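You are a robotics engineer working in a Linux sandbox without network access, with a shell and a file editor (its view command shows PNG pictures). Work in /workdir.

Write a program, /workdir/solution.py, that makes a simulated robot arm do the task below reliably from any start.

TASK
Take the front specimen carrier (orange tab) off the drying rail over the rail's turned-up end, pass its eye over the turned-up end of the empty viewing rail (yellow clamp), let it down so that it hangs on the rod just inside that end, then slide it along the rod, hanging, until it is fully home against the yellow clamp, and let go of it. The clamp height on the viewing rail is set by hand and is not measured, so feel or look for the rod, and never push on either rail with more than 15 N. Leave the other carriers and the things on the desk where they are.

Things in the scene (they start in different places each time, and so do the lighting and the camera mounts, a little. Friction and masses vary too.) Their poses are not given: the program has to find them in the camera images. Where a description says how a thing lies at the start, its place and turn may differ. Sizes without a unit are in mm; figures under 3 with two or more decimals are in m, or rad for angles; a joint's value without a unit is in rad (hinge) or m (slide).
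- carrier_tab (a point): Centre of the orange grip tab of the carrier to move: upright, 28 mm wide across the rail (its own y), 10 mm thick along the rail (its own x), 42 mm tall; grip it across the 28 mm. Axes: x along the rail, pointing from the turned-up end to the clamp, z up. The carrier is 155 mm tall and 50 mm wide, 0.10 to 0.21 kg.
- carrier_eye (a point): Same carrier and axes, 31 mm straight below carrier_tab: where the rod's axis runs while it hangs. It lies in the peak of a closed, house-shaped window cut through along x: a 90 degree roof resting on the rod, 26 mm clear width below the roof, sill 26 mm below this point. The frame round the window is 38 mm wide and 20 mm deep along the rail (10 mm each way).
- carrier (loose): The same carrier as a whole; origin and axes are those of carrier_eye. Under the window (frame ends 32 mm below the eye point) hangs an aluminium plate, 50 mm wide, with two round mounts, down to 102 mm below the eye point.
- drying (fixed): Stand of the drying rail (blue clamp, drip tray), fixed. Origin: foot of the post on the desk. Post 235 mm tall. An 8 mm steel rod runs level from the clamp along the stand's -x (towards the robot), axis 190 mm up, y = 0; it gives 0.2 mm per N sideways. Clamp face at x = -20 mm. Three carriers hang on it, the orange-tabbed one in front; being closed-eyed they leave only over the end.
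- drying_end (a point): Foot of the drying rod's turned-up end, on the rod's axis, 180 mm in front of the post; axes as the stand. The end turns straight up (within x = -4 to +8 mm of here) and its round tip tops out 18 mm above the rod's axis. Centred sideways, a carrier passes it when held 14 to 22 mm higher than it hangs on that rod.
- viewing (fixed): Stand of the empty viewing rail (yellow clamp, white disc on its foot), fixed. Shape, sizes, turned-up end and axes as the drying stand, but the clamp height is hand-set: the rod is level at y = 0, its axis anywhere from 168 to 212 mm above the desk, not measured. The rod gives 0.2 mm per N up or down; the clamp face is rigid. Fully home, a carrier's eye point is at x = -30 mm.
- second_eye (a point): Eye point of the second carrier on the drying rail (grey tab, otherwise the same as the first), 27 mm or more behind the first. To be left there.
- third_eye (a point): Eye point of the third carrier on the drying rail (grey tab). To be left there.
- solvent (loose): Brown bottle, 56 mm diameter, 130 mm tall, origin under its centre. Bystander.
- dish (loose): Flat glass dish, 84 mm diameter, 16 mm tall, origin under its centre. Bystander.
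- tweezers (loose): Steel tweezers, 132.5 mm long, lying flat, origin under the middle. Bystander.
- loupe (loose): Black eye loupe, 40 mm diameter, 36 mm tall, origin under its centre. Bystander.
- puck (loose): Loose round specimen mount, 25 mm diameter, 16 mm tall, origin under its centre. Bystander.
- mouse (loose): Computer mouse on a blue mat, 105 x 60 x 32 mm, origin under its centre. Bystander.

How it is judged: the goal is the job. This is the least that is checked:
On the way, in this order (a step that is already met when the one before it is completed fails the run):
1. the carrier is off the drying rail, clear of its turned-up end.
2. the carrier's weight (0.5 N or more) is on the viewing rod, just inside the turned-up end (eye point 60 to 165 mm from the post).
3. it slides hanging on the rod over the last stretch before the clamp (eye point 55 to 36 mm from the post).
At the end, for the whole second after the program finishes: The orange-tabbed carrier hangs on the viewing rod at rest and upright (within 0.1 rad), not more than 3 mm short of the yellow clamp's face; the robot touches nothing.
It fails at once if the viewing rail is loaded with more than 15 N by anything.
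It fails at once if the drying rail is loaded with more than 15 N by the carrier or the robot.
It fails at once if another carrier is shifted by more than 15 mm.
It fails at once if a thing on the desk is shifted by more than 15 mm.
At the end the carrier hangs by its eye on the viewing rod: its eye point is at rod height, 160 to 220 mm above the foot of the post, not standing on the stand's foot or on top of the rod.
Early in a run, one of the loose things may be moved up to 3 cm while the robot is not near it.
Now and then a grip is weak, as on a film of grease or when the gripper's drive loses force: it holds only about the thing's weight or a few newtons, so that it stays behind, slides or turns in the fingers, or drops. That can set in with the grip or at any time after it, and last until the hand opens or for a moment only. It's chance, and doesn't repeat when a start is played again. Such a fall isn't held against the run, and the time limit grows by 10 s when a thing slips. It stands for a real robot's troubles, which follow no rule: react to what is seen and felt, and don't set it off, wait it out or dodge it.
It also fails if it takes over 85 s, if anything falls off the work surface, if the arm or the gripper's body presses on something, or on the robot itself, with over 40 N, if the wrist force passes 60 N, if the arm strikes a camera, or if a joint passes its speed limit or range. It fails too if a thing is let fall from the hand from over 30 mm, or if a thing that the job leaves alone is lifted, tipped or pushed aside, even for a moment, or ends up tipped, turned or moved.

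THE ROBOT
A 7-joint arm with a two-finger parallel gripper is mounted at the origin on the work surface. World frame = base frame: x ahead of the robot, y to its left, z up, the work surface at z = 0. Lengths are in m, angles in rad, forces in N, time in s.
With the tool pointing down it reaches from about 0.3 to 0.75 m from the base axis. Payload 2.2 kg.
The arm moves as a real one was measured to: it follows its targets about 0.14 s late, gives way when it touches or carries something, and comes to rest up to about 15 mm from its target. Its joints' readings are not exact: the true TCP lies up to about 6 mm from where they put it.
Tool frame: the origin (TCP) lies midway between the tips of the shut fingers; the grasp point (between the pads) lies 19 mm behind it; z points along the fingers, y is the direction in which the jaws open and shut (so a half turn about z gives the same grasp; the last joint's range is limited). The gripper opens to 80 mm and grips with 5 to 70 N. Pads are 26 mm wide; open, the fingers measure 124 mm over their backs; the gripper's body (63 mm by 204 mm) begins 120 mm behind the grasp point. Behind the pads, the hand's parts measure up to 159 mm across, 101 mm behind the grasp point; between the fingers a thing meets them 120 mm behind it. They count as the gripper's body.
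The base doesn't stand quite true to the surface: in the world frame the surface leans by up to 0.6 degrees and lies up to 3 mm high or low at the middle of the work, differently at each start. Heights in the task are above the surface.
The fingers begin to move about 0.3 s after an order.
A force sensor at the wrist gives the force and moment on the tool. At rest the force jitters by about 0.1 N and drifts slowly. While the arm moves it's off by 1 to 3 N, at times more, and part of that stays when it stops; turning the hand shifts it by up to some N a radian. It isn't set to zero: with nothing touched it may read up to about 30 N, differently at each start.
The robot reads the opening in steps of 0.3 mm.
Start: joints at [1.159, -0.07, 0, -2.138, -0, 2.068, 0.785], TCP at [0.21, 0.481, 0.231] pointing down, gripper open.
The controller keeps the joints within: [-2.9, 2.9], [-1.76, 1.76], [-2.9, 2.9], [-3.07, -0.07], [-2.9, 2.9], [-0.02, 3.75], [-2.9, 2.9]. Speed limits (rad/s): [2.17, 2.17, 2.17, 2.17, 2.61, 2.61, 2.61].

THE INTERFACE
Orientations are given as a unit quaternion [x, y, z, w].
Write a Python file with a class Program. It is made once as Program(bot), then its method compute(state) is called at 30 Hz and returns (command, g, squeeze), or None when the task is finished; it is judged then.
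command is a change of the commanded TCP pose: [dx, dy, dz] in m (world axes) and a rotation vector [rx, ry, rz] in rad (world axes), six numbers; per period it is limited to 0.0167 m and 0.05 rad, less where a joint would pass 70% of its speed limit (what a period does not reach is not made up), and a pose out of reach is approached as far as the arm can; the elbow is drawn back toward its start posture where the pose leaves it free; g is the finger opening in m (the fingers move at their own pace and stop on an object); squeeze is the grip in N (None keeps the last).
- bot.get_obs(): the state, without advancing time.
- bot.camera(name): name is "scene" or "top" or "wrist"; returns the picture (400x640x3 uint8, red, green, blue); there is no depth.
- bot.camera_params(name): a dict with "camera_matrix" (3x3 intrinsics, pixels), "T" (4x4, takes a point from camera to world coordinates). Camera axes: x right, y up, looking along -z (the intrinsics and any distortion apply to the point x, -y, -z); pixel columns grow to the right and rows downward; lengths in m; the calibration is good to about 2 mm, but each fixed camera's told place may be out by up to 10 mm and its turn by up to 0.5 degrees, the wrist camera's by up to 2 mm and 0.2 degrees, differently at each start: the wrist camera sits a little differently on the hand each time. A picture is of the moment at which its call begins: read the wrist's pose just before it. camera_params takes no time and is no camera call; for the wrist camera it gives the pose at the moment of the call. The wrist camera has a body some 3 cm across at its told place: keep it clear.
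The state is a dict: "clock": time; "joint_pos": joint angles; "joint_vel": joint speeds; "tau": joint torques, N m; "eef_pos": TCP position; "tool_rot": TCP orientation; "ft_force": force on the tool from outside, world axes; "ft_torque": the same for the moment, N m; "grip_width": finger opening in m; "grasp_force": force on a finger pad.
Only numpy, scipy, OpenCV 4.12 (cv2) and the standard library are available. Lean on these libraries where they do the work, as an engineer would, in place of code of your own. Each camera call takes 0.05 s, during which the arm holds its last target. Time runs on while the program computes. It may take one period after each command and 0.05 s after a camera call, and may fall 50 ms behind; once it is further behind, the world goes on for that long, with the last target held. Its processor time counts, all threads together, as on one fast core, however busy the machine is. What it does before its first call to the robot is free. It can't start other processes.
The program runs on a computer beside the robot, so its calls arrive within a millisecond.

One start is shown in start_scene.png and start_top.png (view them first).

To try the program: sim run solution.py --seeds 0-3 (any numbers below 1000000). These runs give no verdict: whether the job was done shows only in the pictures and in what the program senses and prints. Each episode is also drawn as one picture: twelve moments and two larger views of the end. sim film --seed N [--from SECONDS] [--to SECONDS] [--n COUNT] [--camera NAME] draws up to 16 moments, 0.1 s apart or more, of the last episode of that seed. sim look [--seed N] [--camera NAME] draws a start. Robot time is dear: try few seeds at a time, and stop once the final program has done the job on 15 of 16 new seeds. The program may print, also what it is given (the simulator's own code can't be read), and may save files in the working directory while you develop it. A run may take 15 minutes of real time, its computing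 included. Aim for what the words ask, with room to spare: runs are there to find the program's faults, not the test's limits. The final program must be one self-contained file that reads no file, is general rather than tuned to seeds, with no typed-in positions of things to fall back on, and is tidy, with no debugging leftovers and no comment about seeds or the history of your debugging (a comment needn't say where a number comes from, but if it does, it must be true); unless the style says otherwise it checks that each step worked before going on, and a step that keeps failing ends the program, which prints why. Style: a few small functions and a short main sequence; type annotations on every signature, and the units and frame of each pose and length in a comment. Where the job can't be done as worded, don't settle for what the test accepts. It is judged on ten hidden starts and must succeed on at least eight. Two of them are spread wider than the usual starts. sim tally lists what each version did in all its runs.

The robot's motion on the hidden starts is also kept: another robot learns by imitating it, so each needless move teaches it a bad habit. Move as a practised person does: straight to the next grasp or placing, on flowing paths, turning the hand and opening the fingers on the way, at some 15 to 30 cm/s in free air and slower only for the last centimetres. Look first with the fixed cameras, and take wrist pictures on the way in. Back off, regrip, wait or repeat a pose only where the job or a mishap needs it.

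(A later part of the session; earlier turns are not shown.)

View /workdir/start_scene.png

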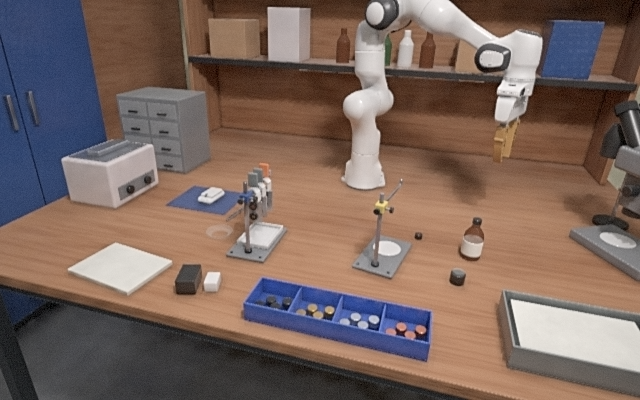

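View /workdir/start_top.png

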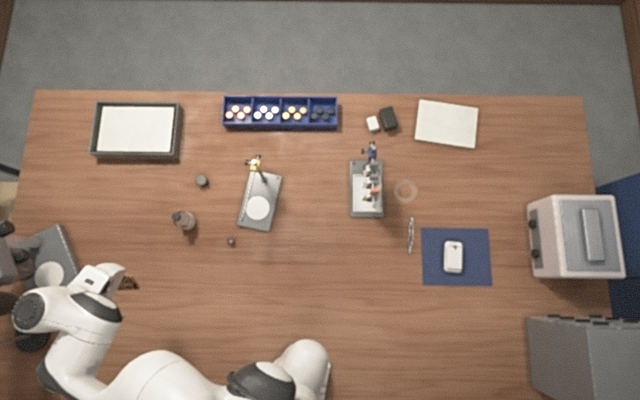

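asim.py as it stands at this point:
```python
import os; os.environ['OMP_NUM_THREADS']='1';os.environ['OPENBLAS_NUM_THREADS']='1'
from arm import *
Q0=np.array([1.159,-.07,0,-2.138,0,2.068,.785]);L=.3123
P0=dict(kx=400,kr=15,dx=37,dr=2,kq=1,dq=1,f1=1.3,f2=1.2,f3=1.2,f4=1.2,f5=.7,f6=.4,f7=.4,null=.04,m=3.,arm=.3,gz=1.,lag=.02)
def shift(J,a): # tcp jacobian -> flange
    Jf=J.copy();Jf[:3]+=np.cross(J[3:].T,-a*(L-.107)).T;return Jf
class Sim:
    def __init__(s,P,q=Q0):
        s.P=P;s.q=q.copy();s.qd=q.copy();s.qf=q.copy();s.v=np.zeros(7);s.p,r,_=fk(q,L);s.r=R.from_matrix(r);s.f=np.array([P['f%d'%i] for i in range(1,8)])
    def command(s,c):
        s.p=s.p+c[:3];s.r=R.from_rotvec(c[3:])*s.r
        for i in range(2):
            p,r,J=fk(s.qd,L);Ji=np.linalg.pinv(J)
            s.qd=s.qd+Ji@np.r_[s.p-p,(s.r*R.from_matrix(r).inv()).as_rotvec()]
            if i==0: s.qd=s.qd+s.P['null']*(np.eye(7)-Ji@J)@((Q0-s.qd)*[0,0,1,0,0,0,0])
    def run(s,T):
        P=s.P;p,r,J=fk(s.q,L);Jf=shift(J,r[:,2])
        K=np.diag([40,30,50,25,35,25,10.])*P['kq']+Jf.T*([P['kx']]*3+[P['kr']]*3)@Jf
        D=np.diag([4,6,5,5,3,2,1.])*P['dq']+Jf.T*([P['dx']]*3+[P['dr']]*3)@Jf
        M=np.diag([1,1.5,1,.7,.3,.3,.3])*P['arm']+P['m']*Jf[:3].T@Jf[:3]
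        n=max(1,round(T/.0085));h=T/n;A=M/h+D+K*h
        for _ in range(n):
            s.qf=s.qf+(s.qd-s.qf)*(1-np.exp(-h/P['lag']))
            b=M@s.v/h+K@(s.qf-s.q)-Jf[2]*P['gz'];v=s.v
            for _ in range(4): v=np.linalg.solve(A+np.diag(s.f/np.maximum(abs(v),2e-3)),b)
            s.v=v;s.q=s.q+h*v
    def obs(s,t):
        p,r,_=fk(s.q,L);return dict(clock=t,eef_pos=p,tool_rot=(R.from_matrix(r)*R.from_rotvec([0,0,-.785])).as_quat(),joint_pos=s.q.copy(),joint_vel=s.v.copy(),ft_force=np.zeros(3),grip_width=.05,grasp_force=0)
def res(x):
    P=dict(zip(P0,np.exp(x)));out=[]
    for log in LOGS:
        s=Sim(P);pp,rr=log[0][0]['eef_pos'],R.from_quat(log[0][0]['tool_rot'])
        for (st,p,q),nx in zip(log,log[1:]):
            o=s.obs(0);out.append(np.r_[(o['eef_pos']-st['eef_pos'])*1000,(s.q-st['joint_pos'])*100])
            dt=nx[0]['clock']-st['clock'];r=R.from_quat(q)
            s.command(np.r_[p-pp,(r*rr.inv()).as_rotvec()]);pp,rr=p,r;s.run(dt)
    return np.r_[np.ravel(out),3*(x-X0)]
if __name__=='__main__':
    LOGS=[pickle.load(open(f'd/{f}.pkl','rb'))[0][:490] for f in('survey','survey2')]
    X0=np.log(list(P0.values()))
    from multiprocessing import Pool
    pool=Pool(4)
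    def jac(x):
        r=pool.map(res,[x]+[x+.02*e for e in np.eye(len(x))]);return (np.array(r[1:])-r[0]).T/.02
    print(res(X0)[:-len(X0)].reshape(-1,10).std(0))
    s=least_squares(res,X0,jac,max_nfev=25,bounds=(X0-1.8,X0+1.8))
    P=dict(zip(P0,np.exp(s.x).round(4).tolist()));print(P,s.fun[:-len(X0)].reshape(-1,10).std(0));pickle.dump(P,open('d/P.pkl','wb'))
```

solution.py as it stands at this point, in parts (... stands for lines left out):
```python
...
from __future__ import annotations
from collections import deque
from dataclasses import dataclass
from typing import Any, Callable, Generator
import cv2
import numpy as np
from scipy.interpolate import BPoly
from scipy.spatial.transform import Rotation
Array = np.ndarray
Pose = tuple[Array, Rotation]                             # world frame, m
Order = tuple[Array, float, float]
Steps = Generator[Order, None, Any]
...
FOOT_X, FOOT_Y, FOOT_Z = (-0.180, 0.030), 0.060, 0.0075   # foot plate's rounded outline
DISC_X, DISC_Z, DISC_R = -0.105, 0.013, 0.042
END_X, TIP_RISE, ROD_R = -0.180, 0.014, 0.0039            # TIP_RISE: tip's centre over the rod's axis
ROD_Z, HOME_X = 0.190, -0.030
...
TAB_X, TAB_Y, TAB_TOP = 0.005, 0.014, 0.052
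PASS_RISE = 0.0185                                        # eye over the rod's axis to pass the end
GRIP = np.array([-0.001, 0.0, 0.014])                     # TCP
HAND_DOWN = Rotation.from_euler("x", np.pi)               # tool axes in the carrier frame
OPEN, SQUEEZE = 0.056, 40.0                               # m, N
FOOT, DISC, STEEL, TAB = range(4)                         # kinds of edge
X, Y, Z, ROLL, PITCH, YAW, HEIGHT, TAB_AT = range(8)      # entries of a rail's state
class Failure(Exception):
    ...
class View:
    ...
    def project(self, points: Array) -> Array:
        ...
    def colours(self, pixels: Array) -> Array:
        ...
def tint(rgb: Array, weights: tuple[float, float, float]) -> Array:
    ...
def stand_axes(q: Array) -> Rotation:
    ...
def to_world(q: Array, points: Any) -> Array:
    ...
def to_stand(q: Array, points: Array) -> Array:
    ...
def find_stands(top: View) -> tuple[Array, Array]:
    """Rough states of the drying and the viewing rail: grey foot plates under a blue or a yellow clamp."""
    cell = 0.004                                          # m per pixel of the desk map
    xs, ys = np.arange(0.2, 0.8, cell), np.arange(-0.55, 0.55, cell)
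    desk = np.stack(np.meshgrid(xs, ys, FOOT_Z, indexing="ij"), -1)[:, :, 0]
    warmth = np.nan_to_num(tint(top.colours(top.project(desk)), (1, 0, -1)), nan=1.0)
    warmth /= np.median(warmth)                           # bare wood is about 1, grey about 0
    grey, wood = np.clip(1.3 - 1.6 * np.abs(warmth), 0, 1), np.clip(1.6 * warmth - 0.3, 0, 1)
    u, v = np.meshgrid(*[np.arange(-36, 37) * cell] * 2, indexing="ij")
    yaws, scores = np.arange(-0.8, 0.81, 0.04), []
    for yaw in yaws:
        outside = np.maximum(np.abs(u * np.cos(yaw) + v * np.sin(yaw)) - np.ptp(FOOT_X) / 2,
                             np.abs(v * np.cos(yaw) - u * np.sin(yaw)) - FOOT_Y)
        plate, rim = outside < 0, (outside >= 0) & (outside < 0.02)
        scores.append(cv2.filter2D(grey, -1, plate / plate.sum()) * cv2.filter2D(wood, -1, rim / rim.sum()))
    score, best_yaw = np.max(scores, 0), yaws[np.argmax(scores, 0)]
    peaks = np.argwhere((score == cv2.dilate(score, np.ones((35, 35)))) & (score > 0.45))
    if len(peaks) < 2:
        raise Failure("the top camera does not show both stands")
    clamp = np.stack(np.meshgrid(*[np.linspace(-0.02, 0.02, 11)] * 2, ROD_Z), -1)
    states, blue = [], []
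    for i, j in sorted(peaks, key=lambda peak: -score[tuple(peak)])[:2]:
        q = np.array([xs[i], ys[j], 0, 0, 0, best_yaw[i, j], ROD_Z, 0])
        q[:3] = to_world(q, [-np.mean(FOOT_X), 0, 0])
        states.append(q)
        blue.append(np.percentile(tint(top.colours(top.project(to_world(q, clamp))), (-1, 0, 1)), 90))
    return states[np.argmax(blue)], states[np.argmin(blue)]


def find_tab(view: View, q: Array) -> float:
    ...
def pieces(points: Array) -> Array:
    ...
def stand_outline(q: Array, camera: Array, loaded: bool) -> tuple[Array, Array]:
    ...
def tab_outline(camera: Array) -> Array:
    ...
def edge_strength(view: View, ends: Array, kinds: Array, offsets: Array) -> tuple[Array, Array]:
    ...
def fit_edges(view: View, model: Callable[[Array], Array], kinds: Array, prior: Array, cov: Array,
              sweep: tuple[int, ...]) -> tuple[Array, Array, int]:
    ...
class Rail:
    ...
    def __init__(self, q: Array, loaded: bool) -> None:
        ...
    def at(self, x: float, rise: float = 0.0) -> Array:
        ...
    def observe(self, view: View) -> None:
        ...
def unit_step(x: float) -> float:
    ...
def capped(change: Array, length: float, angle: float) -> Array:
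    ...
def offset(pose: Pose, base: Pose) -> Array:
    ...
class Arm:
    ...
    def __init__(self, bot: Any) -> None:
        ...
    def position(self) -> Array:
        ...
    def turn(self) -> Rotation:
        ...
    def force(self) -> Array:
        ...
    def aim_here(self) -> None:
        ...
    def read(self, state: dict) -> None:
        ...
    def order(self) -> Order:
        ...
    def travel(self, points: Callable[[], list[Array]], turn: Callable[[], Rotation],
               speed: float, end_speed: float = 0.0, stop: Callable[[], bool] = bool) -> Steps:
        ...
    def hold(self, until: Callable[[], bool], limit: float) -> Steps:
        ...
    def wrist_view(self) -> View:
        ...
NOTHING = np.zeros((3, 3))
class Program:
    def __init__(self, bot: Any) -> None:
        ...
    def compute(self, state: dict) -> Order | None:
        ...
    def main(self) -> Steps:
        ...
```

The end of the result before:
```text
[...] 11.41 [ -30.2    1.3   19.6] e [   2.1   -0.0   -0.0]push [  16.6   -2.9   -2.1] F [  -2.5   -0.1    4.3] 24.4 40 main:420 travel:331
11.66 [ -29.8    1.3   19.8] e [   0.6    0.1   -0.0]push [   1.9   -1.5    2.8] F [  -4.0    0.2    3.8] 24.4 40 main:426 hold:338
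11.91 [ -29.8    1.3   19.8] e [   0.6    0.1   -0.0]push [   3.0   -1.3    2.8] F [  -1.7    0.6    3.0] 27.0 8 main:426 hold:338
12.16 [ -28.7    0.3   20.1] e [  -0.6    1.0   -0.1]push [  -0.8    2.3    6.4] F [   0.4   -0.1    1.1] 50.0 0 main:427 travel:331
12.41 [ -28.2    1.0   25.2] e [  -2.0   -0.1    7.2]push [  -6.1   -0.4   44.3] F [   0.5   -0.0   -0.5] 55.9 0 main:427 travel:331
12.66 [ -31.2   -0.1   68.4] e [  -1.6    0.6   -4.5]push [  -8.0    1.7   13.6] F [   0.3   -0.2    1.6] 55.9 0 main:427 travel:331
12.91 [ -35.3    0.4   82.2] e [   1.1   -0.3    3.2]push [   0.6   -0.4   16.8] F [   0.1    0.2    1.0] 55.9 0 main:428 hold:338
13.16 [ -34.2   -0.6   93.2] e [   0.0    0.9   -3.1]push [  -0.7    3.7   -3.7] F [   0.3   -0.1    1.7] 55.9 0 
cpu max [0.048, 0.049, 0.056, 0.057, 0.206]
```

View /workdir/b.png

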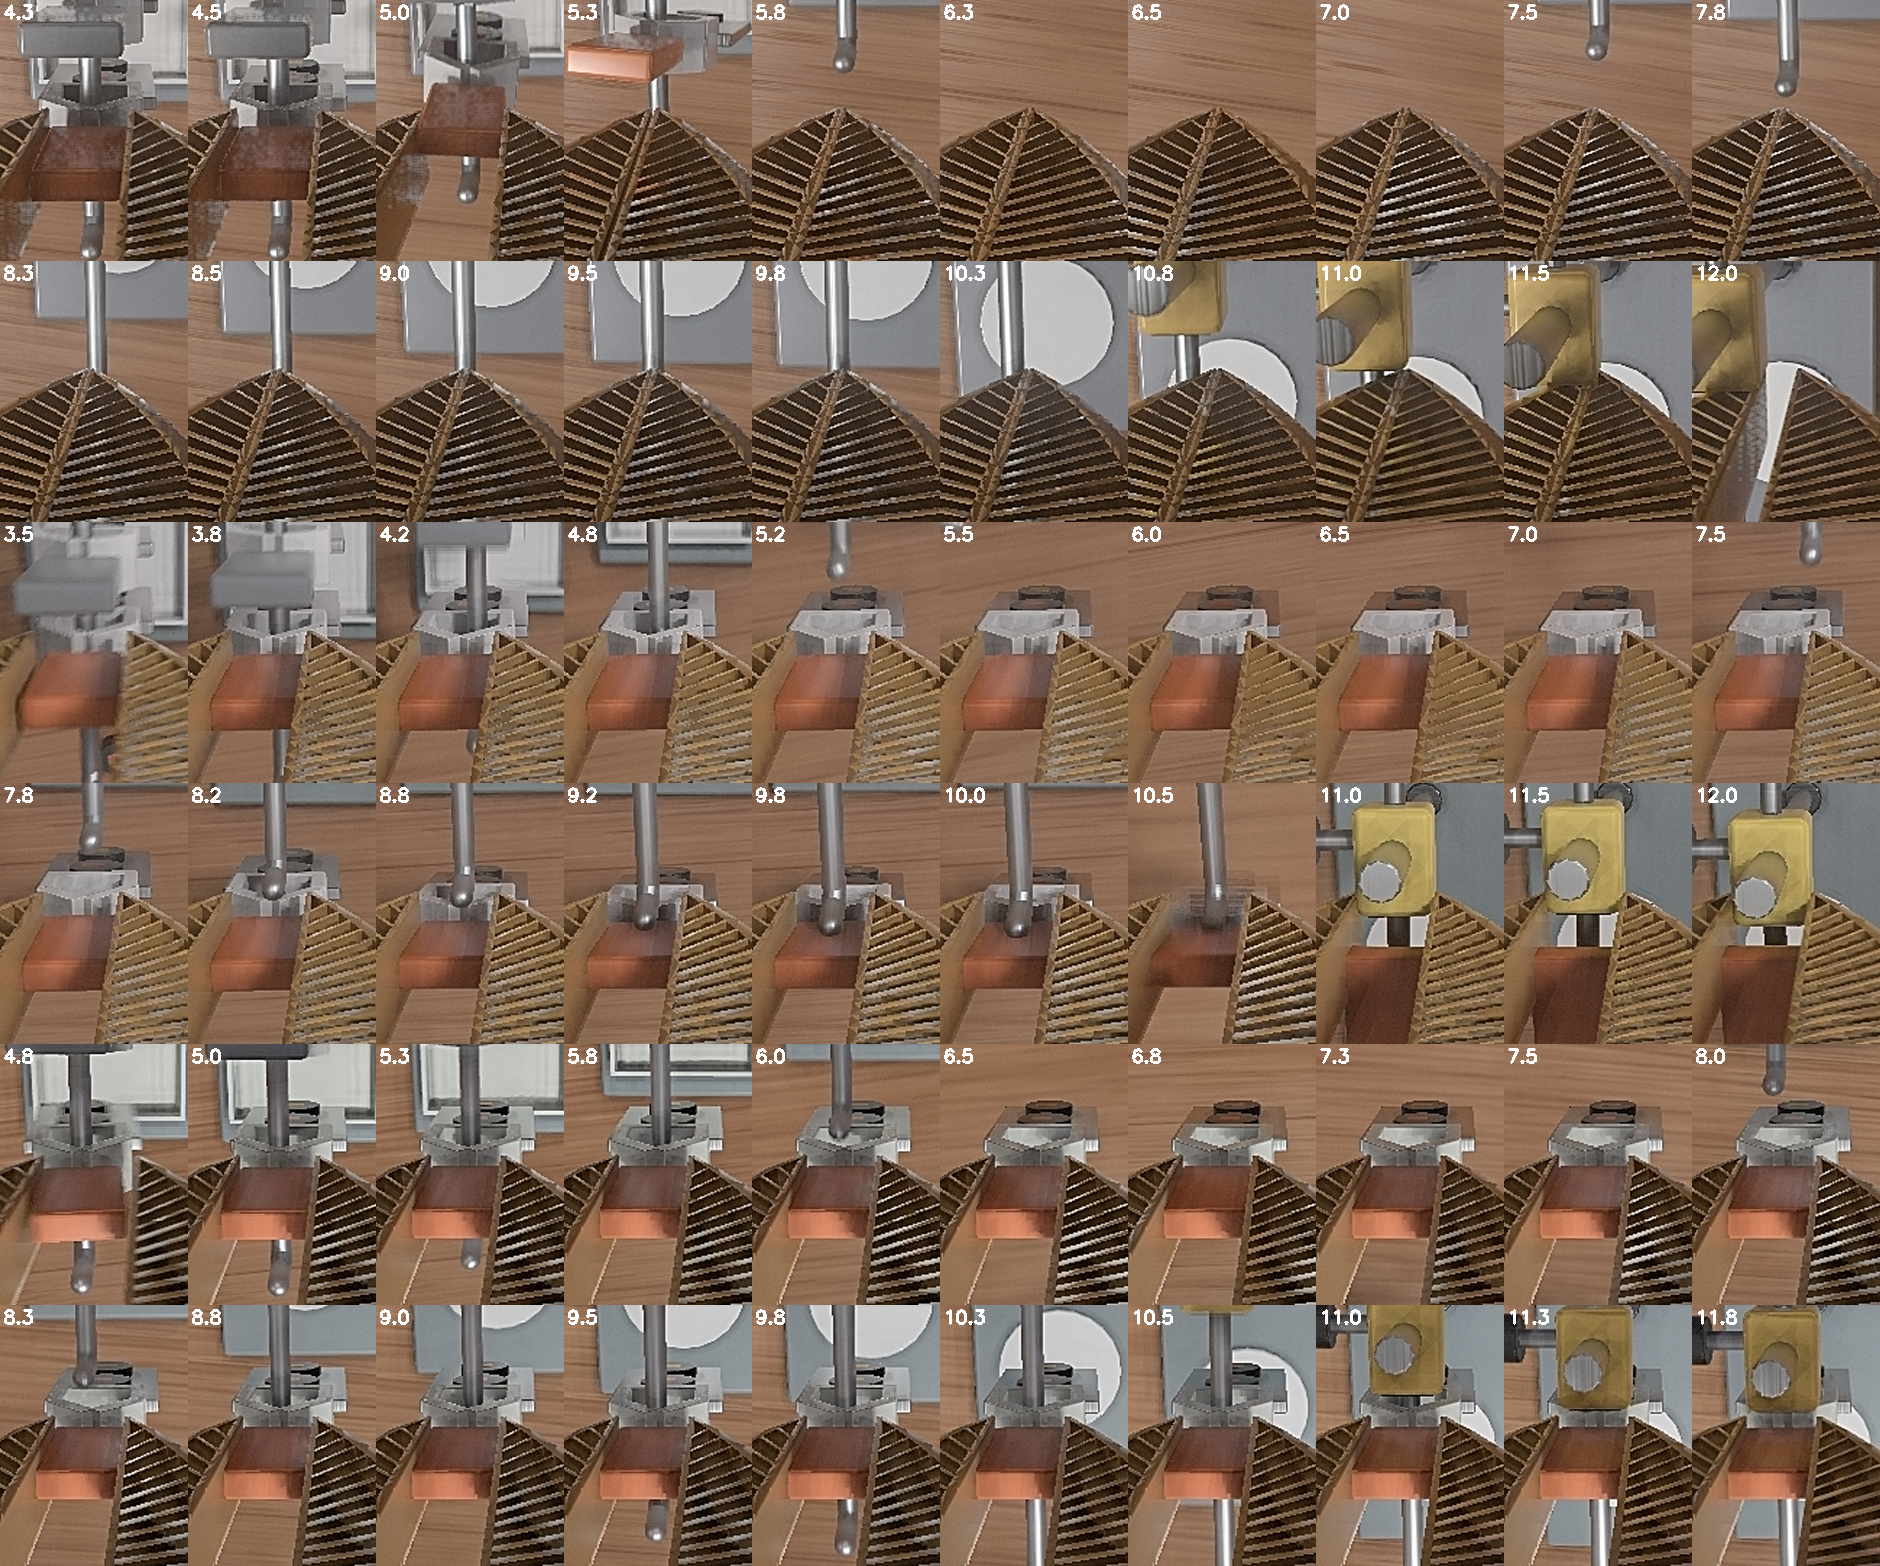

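```bash
cd /workdir; python3 show.py 339370 p 0 9 | sed 's/np.int64//g' | cut -c1-230; python3 show.py 86216 pi 0 8 | sed 's/np.int64//g'| cut -c1-230; sed -i 's/np.arange(0.2, 0.8/np.arange(0.2, 0.8/' solution.py
cat > fit2.py <<'E'
import asim
from asim import *
class Sim2(Sim):
    pass
E
```

View /workdir/a.png

```text
0.00 [   0.0    0.0    0.0    0.0]
0.51 [   0.0    0.0    0.0    0.0]
0.76 [   0.0    0.0    0.0    0.0]
1.01 [   0.0    0.0    0.0    0.0]
1.26 [   0.0    0.0    0.0    0.0]
1.51 ((48), 18) [ 646.8   56.0    0.0    0.0    0.0   80.0  190.0    0.0] tip[ 467.3   41.6  190.0] | [   0.0    0.0    0.0    0.0]
1.76 ((58), 37) [ 658.2   38.5    0.8   -1.8   -0.1   57.2  187.6    0.0] tip[ 478.5   28.6  188.3] | [   0.0    0.0    0.0    0.0]
2.01 ((40), 18) [ 658.2   38.5    0.8   -1.8   -0.1   57.2  187.6    0.0] tip[ 478.5   28.6  188.3] | [   0.0    0.0    0.0    0.0]
2.26 ((40), 22) [ 658.2   38.9    1.5   -1.6   -0.4   57.2  187.4    0.0] tip[ 478.4   28.9  188.9] | [   0.0    0.0    0.0    0.0]
2.51 ((36), 28) [ 621.3 -217.4    0.8   -7.0    2.0 -130.6  190.0 -141.7] tip[ 443.4 -192.7  191.2] | ((50), 27) [ 658.1   40.0    3.8    1.4   -0.1   57.5  185.7    0.0] tip[ 478.4   29.4  189.4] | [   0.0    0.0    0.0    0.0]
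2.76 ((42), 14) [ 621.3 -217.4    0.8   -7.0    2.0 -130.6  190.0 -141.7] tip[ 443.4 -192.7  191.2] | ((61), 29) [ 658.1   40.0    3.8    1.4   -0.1   57.5  185.7    0.0] tip[ 478.4   29.4  189.4] | [   0.0    0.0    0.0    0.0]
3.01 ((36), 24) [ 621.8 -216.3    1.9   -8.3    1.7 -128.2  190.0 -141.8] tip[ 443.8 -191.8  192.3] | ((63), 44) [ 658.3   40.9    4.4   -6.2   -2.3   59.6  189.5    0.0] tip[ 478.1   31.4  193.5] | [   0.0    0.0    0.0    0.0]
3.26 ((46), 27) [ 622.3 -215.9    0.6   -7.2    2.5 -127.4  190.0 -141.8] tip[ 444.4 -191.7  191.0] | ((47), 32) [ 658.4   41.0    4.0   -6.4   -2.7   60.1  189.7    0.0] tip[ 478.1   31.4  193.2] | [   0.0    0.0    0.0    0.0]
3.51 ((46), 25) [ 622.6 -214.8    0.1   -7.5    4.0 -127.7  190.0 -142.0] tip[ 445.0 -190.6  190.9] | ((43), 21) [ 658.4   41.0    4.0   -6.4   -2.7   60.1  189.7    0.0] tip[ 478.1   31.4  193.2] | [   0.0    0.0    0.0    0.0]
3.76 ((39), 26) [ 622.9 -214.9   -0.8   -7.0    4.7 -127.7  190.0 -142.1] tip[ 445.4 -190.7  190.1] | ((40), 25) [ 658.7   41.3    3.5   -6.7   -3.0   60.5  189.9    0.0] tip[ 478.4   31.7  192.9] | [   0.0    0.0    0.0    0.0]
4.01 ((40), 28) [ 623.4 -214.4   -1.3   -6.9    5.0 -127.5  190.0 -142.2] tip[ 446.0 -190.3  189.7] | ((39), 16) [ 658.7   41.3    3.5   -6.7   -3.0   60.5  189.9    0.0] tip[ 478.4   31.7  192.9] | [   0.0    0.0    0.0    0.0]
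4.26 ((32), 14) [ 658.7   41.3    3.5   -6.7   -3.0   60.5  189.9    0.0] tip[ 478.4   31.7  192.9] | [   0.0    0.0    0.0    0.0]
4.51 ((38), 16) [ 658.7   41.3    3.5   -6.7   -3.0   60.5  189.9    0.0] tip[ 478.4   31.7  192.9] | [   0.0    0.0    0.0    0.0]
4.76 ((34), 11) [ 658.7   41.3    3.5   -6.7   -3.0   60.5  189.9    0.0] tip[ 478.4   31.7  192.9] | [   0.0    0.0    0.0    0.0]
5.01 ((38), 16) [ 658.7   41.3    3.5   -6.7   -3.0   60.5  189.9    0.0] tip[ 478.4   31.7  192.9] | [   0.0    0.0    0.0    0.0]
5.26 ((40), 13) [ 658.7   41.3    3.5   -6.7   -3.0   60.5  189.9    0.0] tip[ 478.4   31.7  192.9] | [   0.0    0.0    0.0    0.0]
5.51 ((38), 25) [ 658.0   41.9    3.4   -6.8   -2.9   60.3  189.9    0.0] tip[ 477.7   32.3  192.8] | [   0.0    0.0    0.0    0.0]
5.76 ((38), 22) [ 658.1   42.7    3.2   -6.9   -2.8   59.5  190.0    0.0] tip[ 477.8   33.3  192.7] | [   0.0    0.0    0.0    0.0]
6.01 ((36), 25) [ 657.4   43.1    2.8   -7.1   -3.0   60.0  190.1    0.0] tip[ 477.1   33.6  192.3] | [   0.0    0.0    0.0    0.0]
6.26 ((35), 25) [ 657.6   43.6    2.3   -7.3   -3.0   60.1  190.2    0.0] tip[ 477.2   34.1  192.0] | [   0.0    0.0    0.0    0.0]
6.51 ((27), 5) [ 657.6   43.6    2.3   -7.3   -3.0   60.1  190.2    0.0] tip[ 477.2   34.1  192.0] | [   0.0    0.0    0.0    0.0]
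6.76 ((22), 6) [ 657.6   43.6    2.3   -7.3   -3.0   60.1  190.2    0.0] tip[ 477.2   34.1  192.0] | [   0.0    0.0    0.0    0.0]
7.01 ((23), 3) [ 657.6   43.6    2.3   -7.3   -3.0   60.1  190.2    0.0] tip[ 477.2   34.1  192.0] | [   0.0    0.0    0.0    0.0]
7.26 ((29), 2) [ 657.6   43.6    2.3   -7.3   -3.0   60.1  190.2    0.0] tip[ 477.2   34.1  192.0] | [   0.0    0.0    0.0    0.0]
7.51 ((42), 4) [ 657.6   43.6    2.3   -7.3   -3.0   60.1  190.2    0.0] tip[ 477.2   34.1  192.0] | [   0.0    0.0    0.0    0.0]
7.76 ((53), 20) [ 657.6   43.6    2.3   -7.3   -3.0   60.1  190.2    0.0] tip[ 477.2   34.1  192.0] | [   0.0    0.0    0.0    0.0]
8.01 ((54), 33) [ 658.3   47.1   -0.1   -8.1   -4.0   59.2  190.8    0.0] tip[ 477.8   37.9  189.9] | [   0.0    0.0    0.0    0.0]
8.26 ((57), 52) [ 659.1   48.1   -0.8   -6.8   -3.0   62.4  190.8    0.0] tip[ 478.8   38.1  189.4] | [   0.0    0.0    0.0    0.0]
8.51 ((60), 54) [ 659.3   48.5   -1.3   -6.3   -2.6   65.1  190.8    0.0] tip[ 479.1   38.0  189.0] | [   0.0    0.0    0.0    0.0]
8.76 ((63), 54) [ 659.2   48.7   -1.6   -6.1   -2.9   66.4  190.9    0.0] tip[ 478.9   37.9  188.7] | [   0.0    0.0    0.0    0.0]
0.00 [   0.0    0.0    0.0    0.0]
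0.50 [   0.0    0.0    0.0    0.0]
0.75 [   0.0    0.0    0.0    0.0]
1.00 [   0.0    0.0    0.0    0.0]
1.25 ((36), 18) [ 654.0  274.1    0.0    0.0    0.0 -160.0  190.0 -130.0] tip[ 476.3  302.7  190.0] | [   0.0    0.0    0.0    0.0]
1.50 ((37), 11) [ 654.0  274.1    0.0    0.0    0.0 -160.0  190.0 -130.0] tip[ 476.3  302.7  190.0] | [   0.0    0.0    0.0    0.0]
1.75 ((43), 32) [ 655.3  257.3    2.5    2.5    8.9 -200.3  190.0 -125.6] tip[ 480.4  292.4  194.1] | [   0.0    0.0    0.0    0.0]
2.00 ((46), 31) [ 655.3  258.7    1.3    3.1    8.9 -197.8  190.0 -125.7] tip[ 480.3  293.1  192.8] | [   0.0    0.0    0.0    0.0]
2.25 ((44), 26) [ 654.9  259.8    1.4    3.6    9.6 -197.1  190.0 -126.4] tip[ 480.0  294.0  193.1] | [   0.0    0.0    0.0    0.0]
2.50 ((43), 33) [ 654.9  260.0    0.8    4.3    8.3 -194.2  190.0 -126.1] tip[ 479.7  293.6  192.3] | [   0.0    0.0    0.0    0.0]
2.75 ((44), 29) [ 654.7  260.8    0.8    4.8    8.2 -194.2  189.9 -126.0] tip[ 479.4  294.3  192.2] | [   0.0    0.0    0.0    0.0]
3.00 [   0.0    0.0    0.0    0.0]
3.25 [   0.0    0.0    0.0    0.0]
3.50 [   0.0    0.0    0.0    0.0]
3.75 [   0.0    0.0    0.0    0.0]
4.00 [   0.0    0.0    0.0    0.0]
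4.25 [   0.0    0.0    0.0    0.0]
4.50 [   0.0    0.0    0.0    0.0]
4.75 [   0.0    0.0    0.0    0.0]
5.00 [   0.0    0.0    0.0    0.0]
5.25 [   0.0    0.0    0.0    0.0]
5.50 [   0.0    0.0    0.0    0.0]
5.75 [   0.0    0.0    0.0    0.0]
6.00 [   0.0    0.0    0.0    0.0]
6.25 [   0.0    0.0    0.0    0.0]
6.50 [   0.0    0.0    0.0    0.0]
6.75 [   0.0    0.0    0.0    0.0]
7.00 [   0.0    0.0    0.0    0.0]
7.25 ((50), 45) [ 645.0 -105.2   -0.5    4.4    4.9  -73.4  175.7    0.0] tip[ 466.3  -92.9  176.1] | [   0.0    0.0    0.0    0.0]
7.50 ((54), 49) [ 645.1 -104.2   -1.2    6.7    4.4  -70.6  181.5    0.0] tip[ 466.2  -92.8  181.1] | [   0.0    0.0    0.0    0.0]
7.75 ((56), 48) [ 645.1 -103.8   -1.6    7.1    5.4  -70.6  185.0    0.0] tip[ 466.4  -92.5  184.3] | [   0.0    0.0    0.0    0.0]
8.00 ((57), 52) [ 645.3 -103.6   -1.7    7.8    6.0  -71.4  188.2    0.0] tip[ 466.8  -92.3  187.6] | [   0.0    0.0    0.0    0.0]
```

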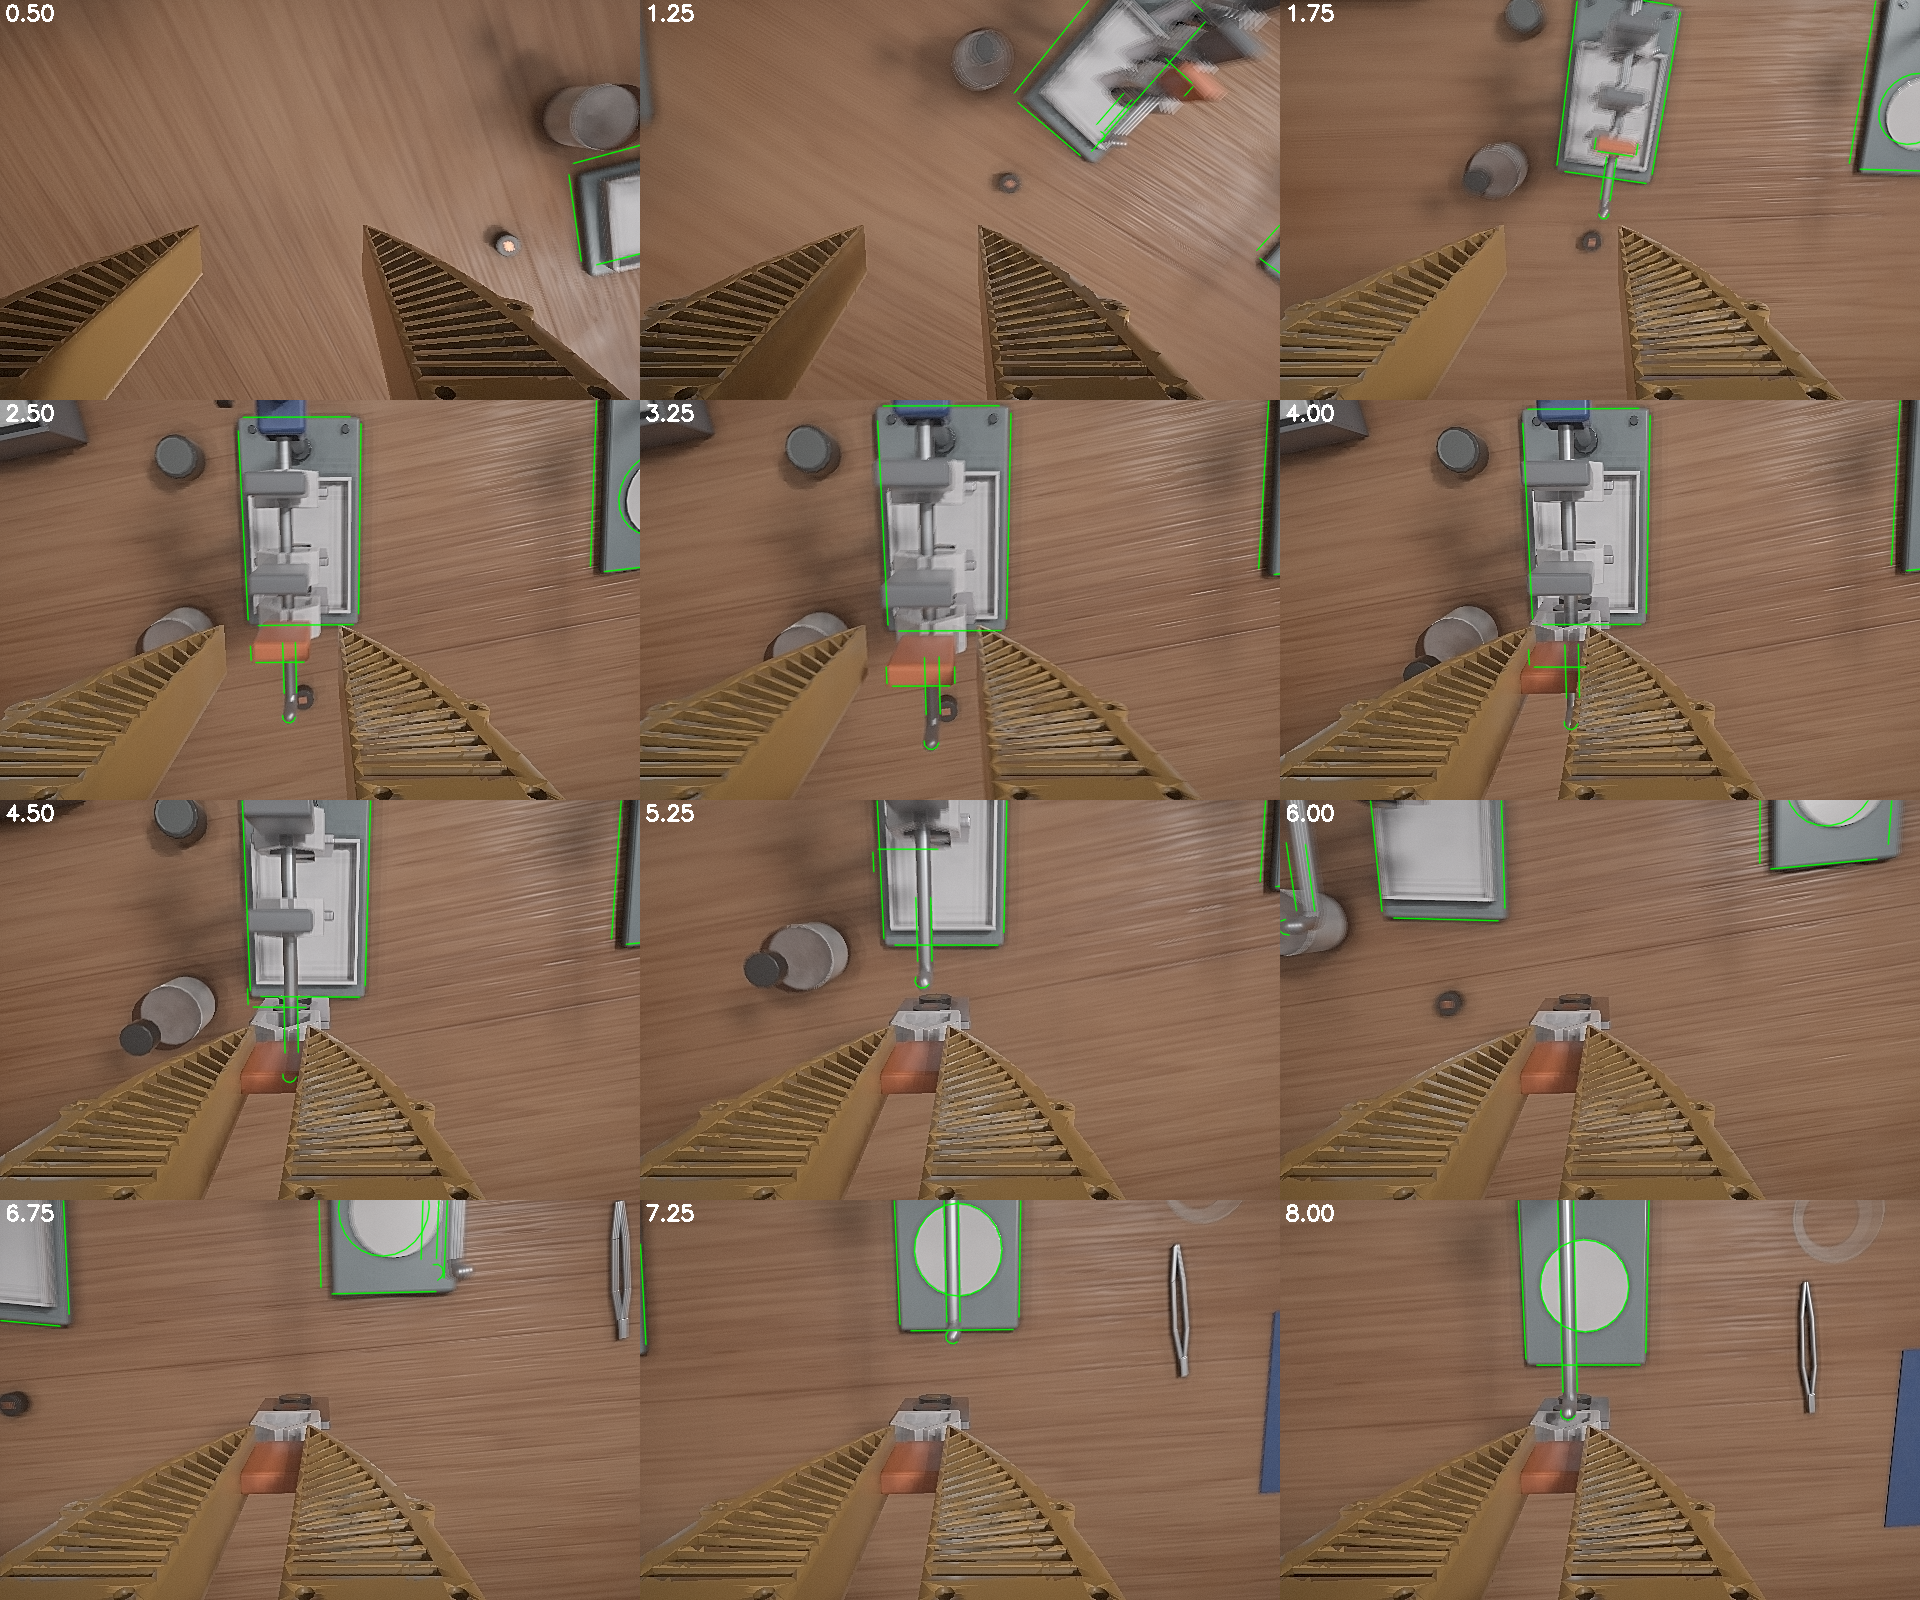

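```bash
cd /workdir; python3 - <<'E'
s=open('asim.py').read()
s=s.replace("lag=.02)","lag=.02,delay=.03)").replace("s.q=q.copy();","s.q=q.copy();s.t=0;s.H=[(-9,q.copy())];")
s=s.replace("    def run(s,T):\n","        s.H=s.H[-8:]+[(s.t,s.qd.copy())]\n    def run(s,T):\n")
s=s.replace("s.qf=s.qf+(s.qd-s.qf)*","""s.t+=h;u=s.H[0][1]
            for (t0,a),(t1,b) in zip(s.H,s.H[1:]): u=u+(b-a)*min(1,max(0,(s.t-P['delay']-t1)/h))
            s.qf=s.qf+(u-s.qf)*""")
open('asim.py','w').write(s)
E
cat > fit2.py <<'E'
from asim import *
import sys
P=pickle.load(open('d/P.pkl','rb'));P['delay']=.02
def load(f):
    log=pickle.load(open(f'r/{f}.pkl','rb'))[0];return [l for l in log if l['st']['clock']<8]
def res(x,log):
    s=Sim(dict(zip(P,np.exp(x))));out=[];pp=log[0]['st']['eef_pos'];g=s.P['gz']
    for l,nx in zip(log,log[1:]):
        st=l['st'];o=s.obs(0);out.append(np.r_[(o['eef_pos']-st['eef_pos'])*1000,(s.q-st['joint_pos'])*50])
        dt=nx['st']['clock']-st['clock']
        if st['grasp_force']>20: s.P['gz']=g+1.5
        if dt>.04: s.run(dt-1/30)
        s.command(l['cmd']);s.run(1/30)
    return np.r_[np.ravel(out),5*(x-X0)]
X0=np.log(list(P.values()))
def one(f):
    import solution as S
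    log=load(f)
    # rebuild rotation commands by replaying the logged states through the program's own servo
    rot=R.from_quat(log[0]['st']['tool_rot']);pp=log[0]['st']['eef_pos']
    lag=np.zeros((2,3));last=rot;tprev=None
    for l in log:
        l['cmd']=np.r_[l['sent']-pp,np.zeros(3)];pp=l['sent']
    return log
def prep(f):
    log=one(f);pics=pickle.load(open(f'r/{f}.pkl','rb'))[1];T=np.array([l['st']['clock'] for l in log])
    # commanded turn ~ measured turn ahead by the lag + error + trim
    Rm=R.from_quat([l['st']['tool_rot'] for l in log]);r0=Rm[0]
    due=np.array([(R.from_rotvec(l['err'][3:])*r*r0.inv()).as_rotvec() for l,r in zip(log,Rm)])
    aim=np.array([np.interp(T+.15,T,due[:,k]) for k in range(3)]).T;prev=r0
    for l,a in zip(log,aim):
        r=R.from_rotvec(l['trim'][3:]+.35*np.clip(l['err'][3:],-.03,.03))*R.from_rotvec(a)*r0;l['cmd'][3:]=(r*prev.inv()).as_rotvec();prev=r
    return log
def fit(f):
    log=prep(f);s=least_squares(res,X0,args=(log,),diff_step=None,jac=lambda x,log:(np.array([res(x+.03*e,log) for e in np.eye(len(x))])-res(x,log)).T/.03,max_nfev=14,bounds=(X0-2,X0+2))
    Q=dict(zip(P,np.exp(s.x).round(3).tolist()));print(f,Q,s.fun[:-len(X0)].reshape(-1,10).std(0)[:3],flush=True);return Q
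from multiprocessing import Pool
pickle.dump(Pool(4).map(fit,[57332,17752,339370,86216,206989,122666,200547,256751]),open('d/PS.pkl','wb'))
E
time python3 fit2.py
```

```text
57332 {'kx': 410.755, 'kr': 38.345, 'dx': 43.98, 'dr': 2.786, 'kq': 0.703, 'dq': 0.714, 'f1': 1.135, 'f2': 1.315, 'f3': 0.946, 'f4': 0.945, 'f5': 0.627, 'f6': 0.266, 'f7': 0.172, 'null': 0.03, 'm': 3.668, 'arm': 0.325, 'gz': 1.741, 'lag': 0.011, 'delay': 0.021} [0.8944 0.9606 1.3586]
86216 {'kx': 445.662, 'kr': 30.576, 'dx': 42.149, 'dr': 4.29, 'kq': 0.531, 'dq': 0.743, 'f1': 0.902, 'f2': 1.163, 'f3': 0.745, 'f4': 0.691, 'f5': 0.598, 'f6': 0.158, 'f7': 0.318, 'null': 0.028, 'm': 4.348, 'arm': 0.297, 'gz': 1.97, 'lag': 0.012, 'delay': 0.024} [0.7098 0.983  1.1278]
339370 {'kx': 417.334, 'kr': 41.221, 'dx': 40.12, 'dr': 3.692, 'kq': 0.905, 'dq': 0.948, 'f1': 1.422, 'f2': 1.265, 'f3': 0.859, 'f4': 0.873, 'f5': 0.696, 'f6': 0.337, 'f7': 0.327, 'null': 0.031, 'm': 3.6, 'arm': 0.434, 'gz': 1.794, 'lag': 0.011, 'delay': 0.027} [0.8689 1.0808 1.1802]
17752 {'kx': 356.311, 'kr': 36.524, 'dx': 34.371, 'dr': 3.187, 'kq': 0.796, 'dq': 0.964, 'f1': 1.237, 'f2': 1.018, 'f3': 0.507, 'f4': 0.685, 'f5': 0.909, 'f6': 0.327, 'f7': 0.308, 'null': 0.031, 'm': 3.177, 'arm': 0.42, 'gz': 1.597, 'lag': 0.01, 'delay': 0.02} [0.804  1.0489 1.0365]
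206989 {'kx': 401.034, 'kr': 31.565, 'dx': 41.203, 'dr': 2.804, 'kq': 0.662, 'dq': 0.625, 'f1': 1.001, 'f2': 1.354, 'f3': 0.679, 'f4': 0.903, 'f5': 0.654, 'f6': 0.271, 'f7': 0.279, 'null': 0.027, 'm': 3.21, 'arm': 0.351, 'gz': 1.847, 'lag': 0.012, 'delay': 0.024} [0.8851 0.853  1.3329]
256751 {'kx': 323.875, 'kr': 24.551, 'dx': 33.863, 'dr': 2.481, 'kq': 0.798, 'dq': 0.919, 'f1': 1.035, 'f2': 1.057, 'f3': 0.724, 'f4': 0.691, 'f5': 0.626, 'f6': 0.26, 'f7': 0.267, 'null': 0.035, 'm': 2.765, 'arm': 0.378, 'gz': 1.417, 'lag': 0.01, 'delay': 0.019} [0.8753 0.804  1.0442]
200547 {'kx': 467.449, 'kr': 34.013, 'dx': 46.351, 'dr': 2.875, 'kq': 0.954, 'dq': 1.055, 'f1': 1.243, 'f2': 1.552, 'f3': 0.851, 'f4': 0.951, 'f5': 0.866, 'f6': 0.265, 'f7': 0.333, 'null': 0.033, 'm': 3.703, 'arm': 0.433, 'gz': 1.815, 'lag': 0.013, 'delay': 0.023} [0.7972 0.6906 1.0995]
122666 {'kx': 361.037, 'kr': 33.9, 'dx': 36.529, 'dr': 3.424, 'kq': 0.767, 'dq': 0.853, 'f1': 1.096, 'f2': 1.057, 'f3': 0.822, 'f4': 0.697, 'f5': 0.636, 'f6': 0.286, 'f7': 0.254, 'null': 0.031, 'm': 2.954, 'arm': 0.415, 'gz': 1.651, 'lag': 0.012, 'delay': 0.021} [0.8078 0.8991 1.1562]

real	1m11.997s
user	4m14.429s
sys	0m0.441s
```

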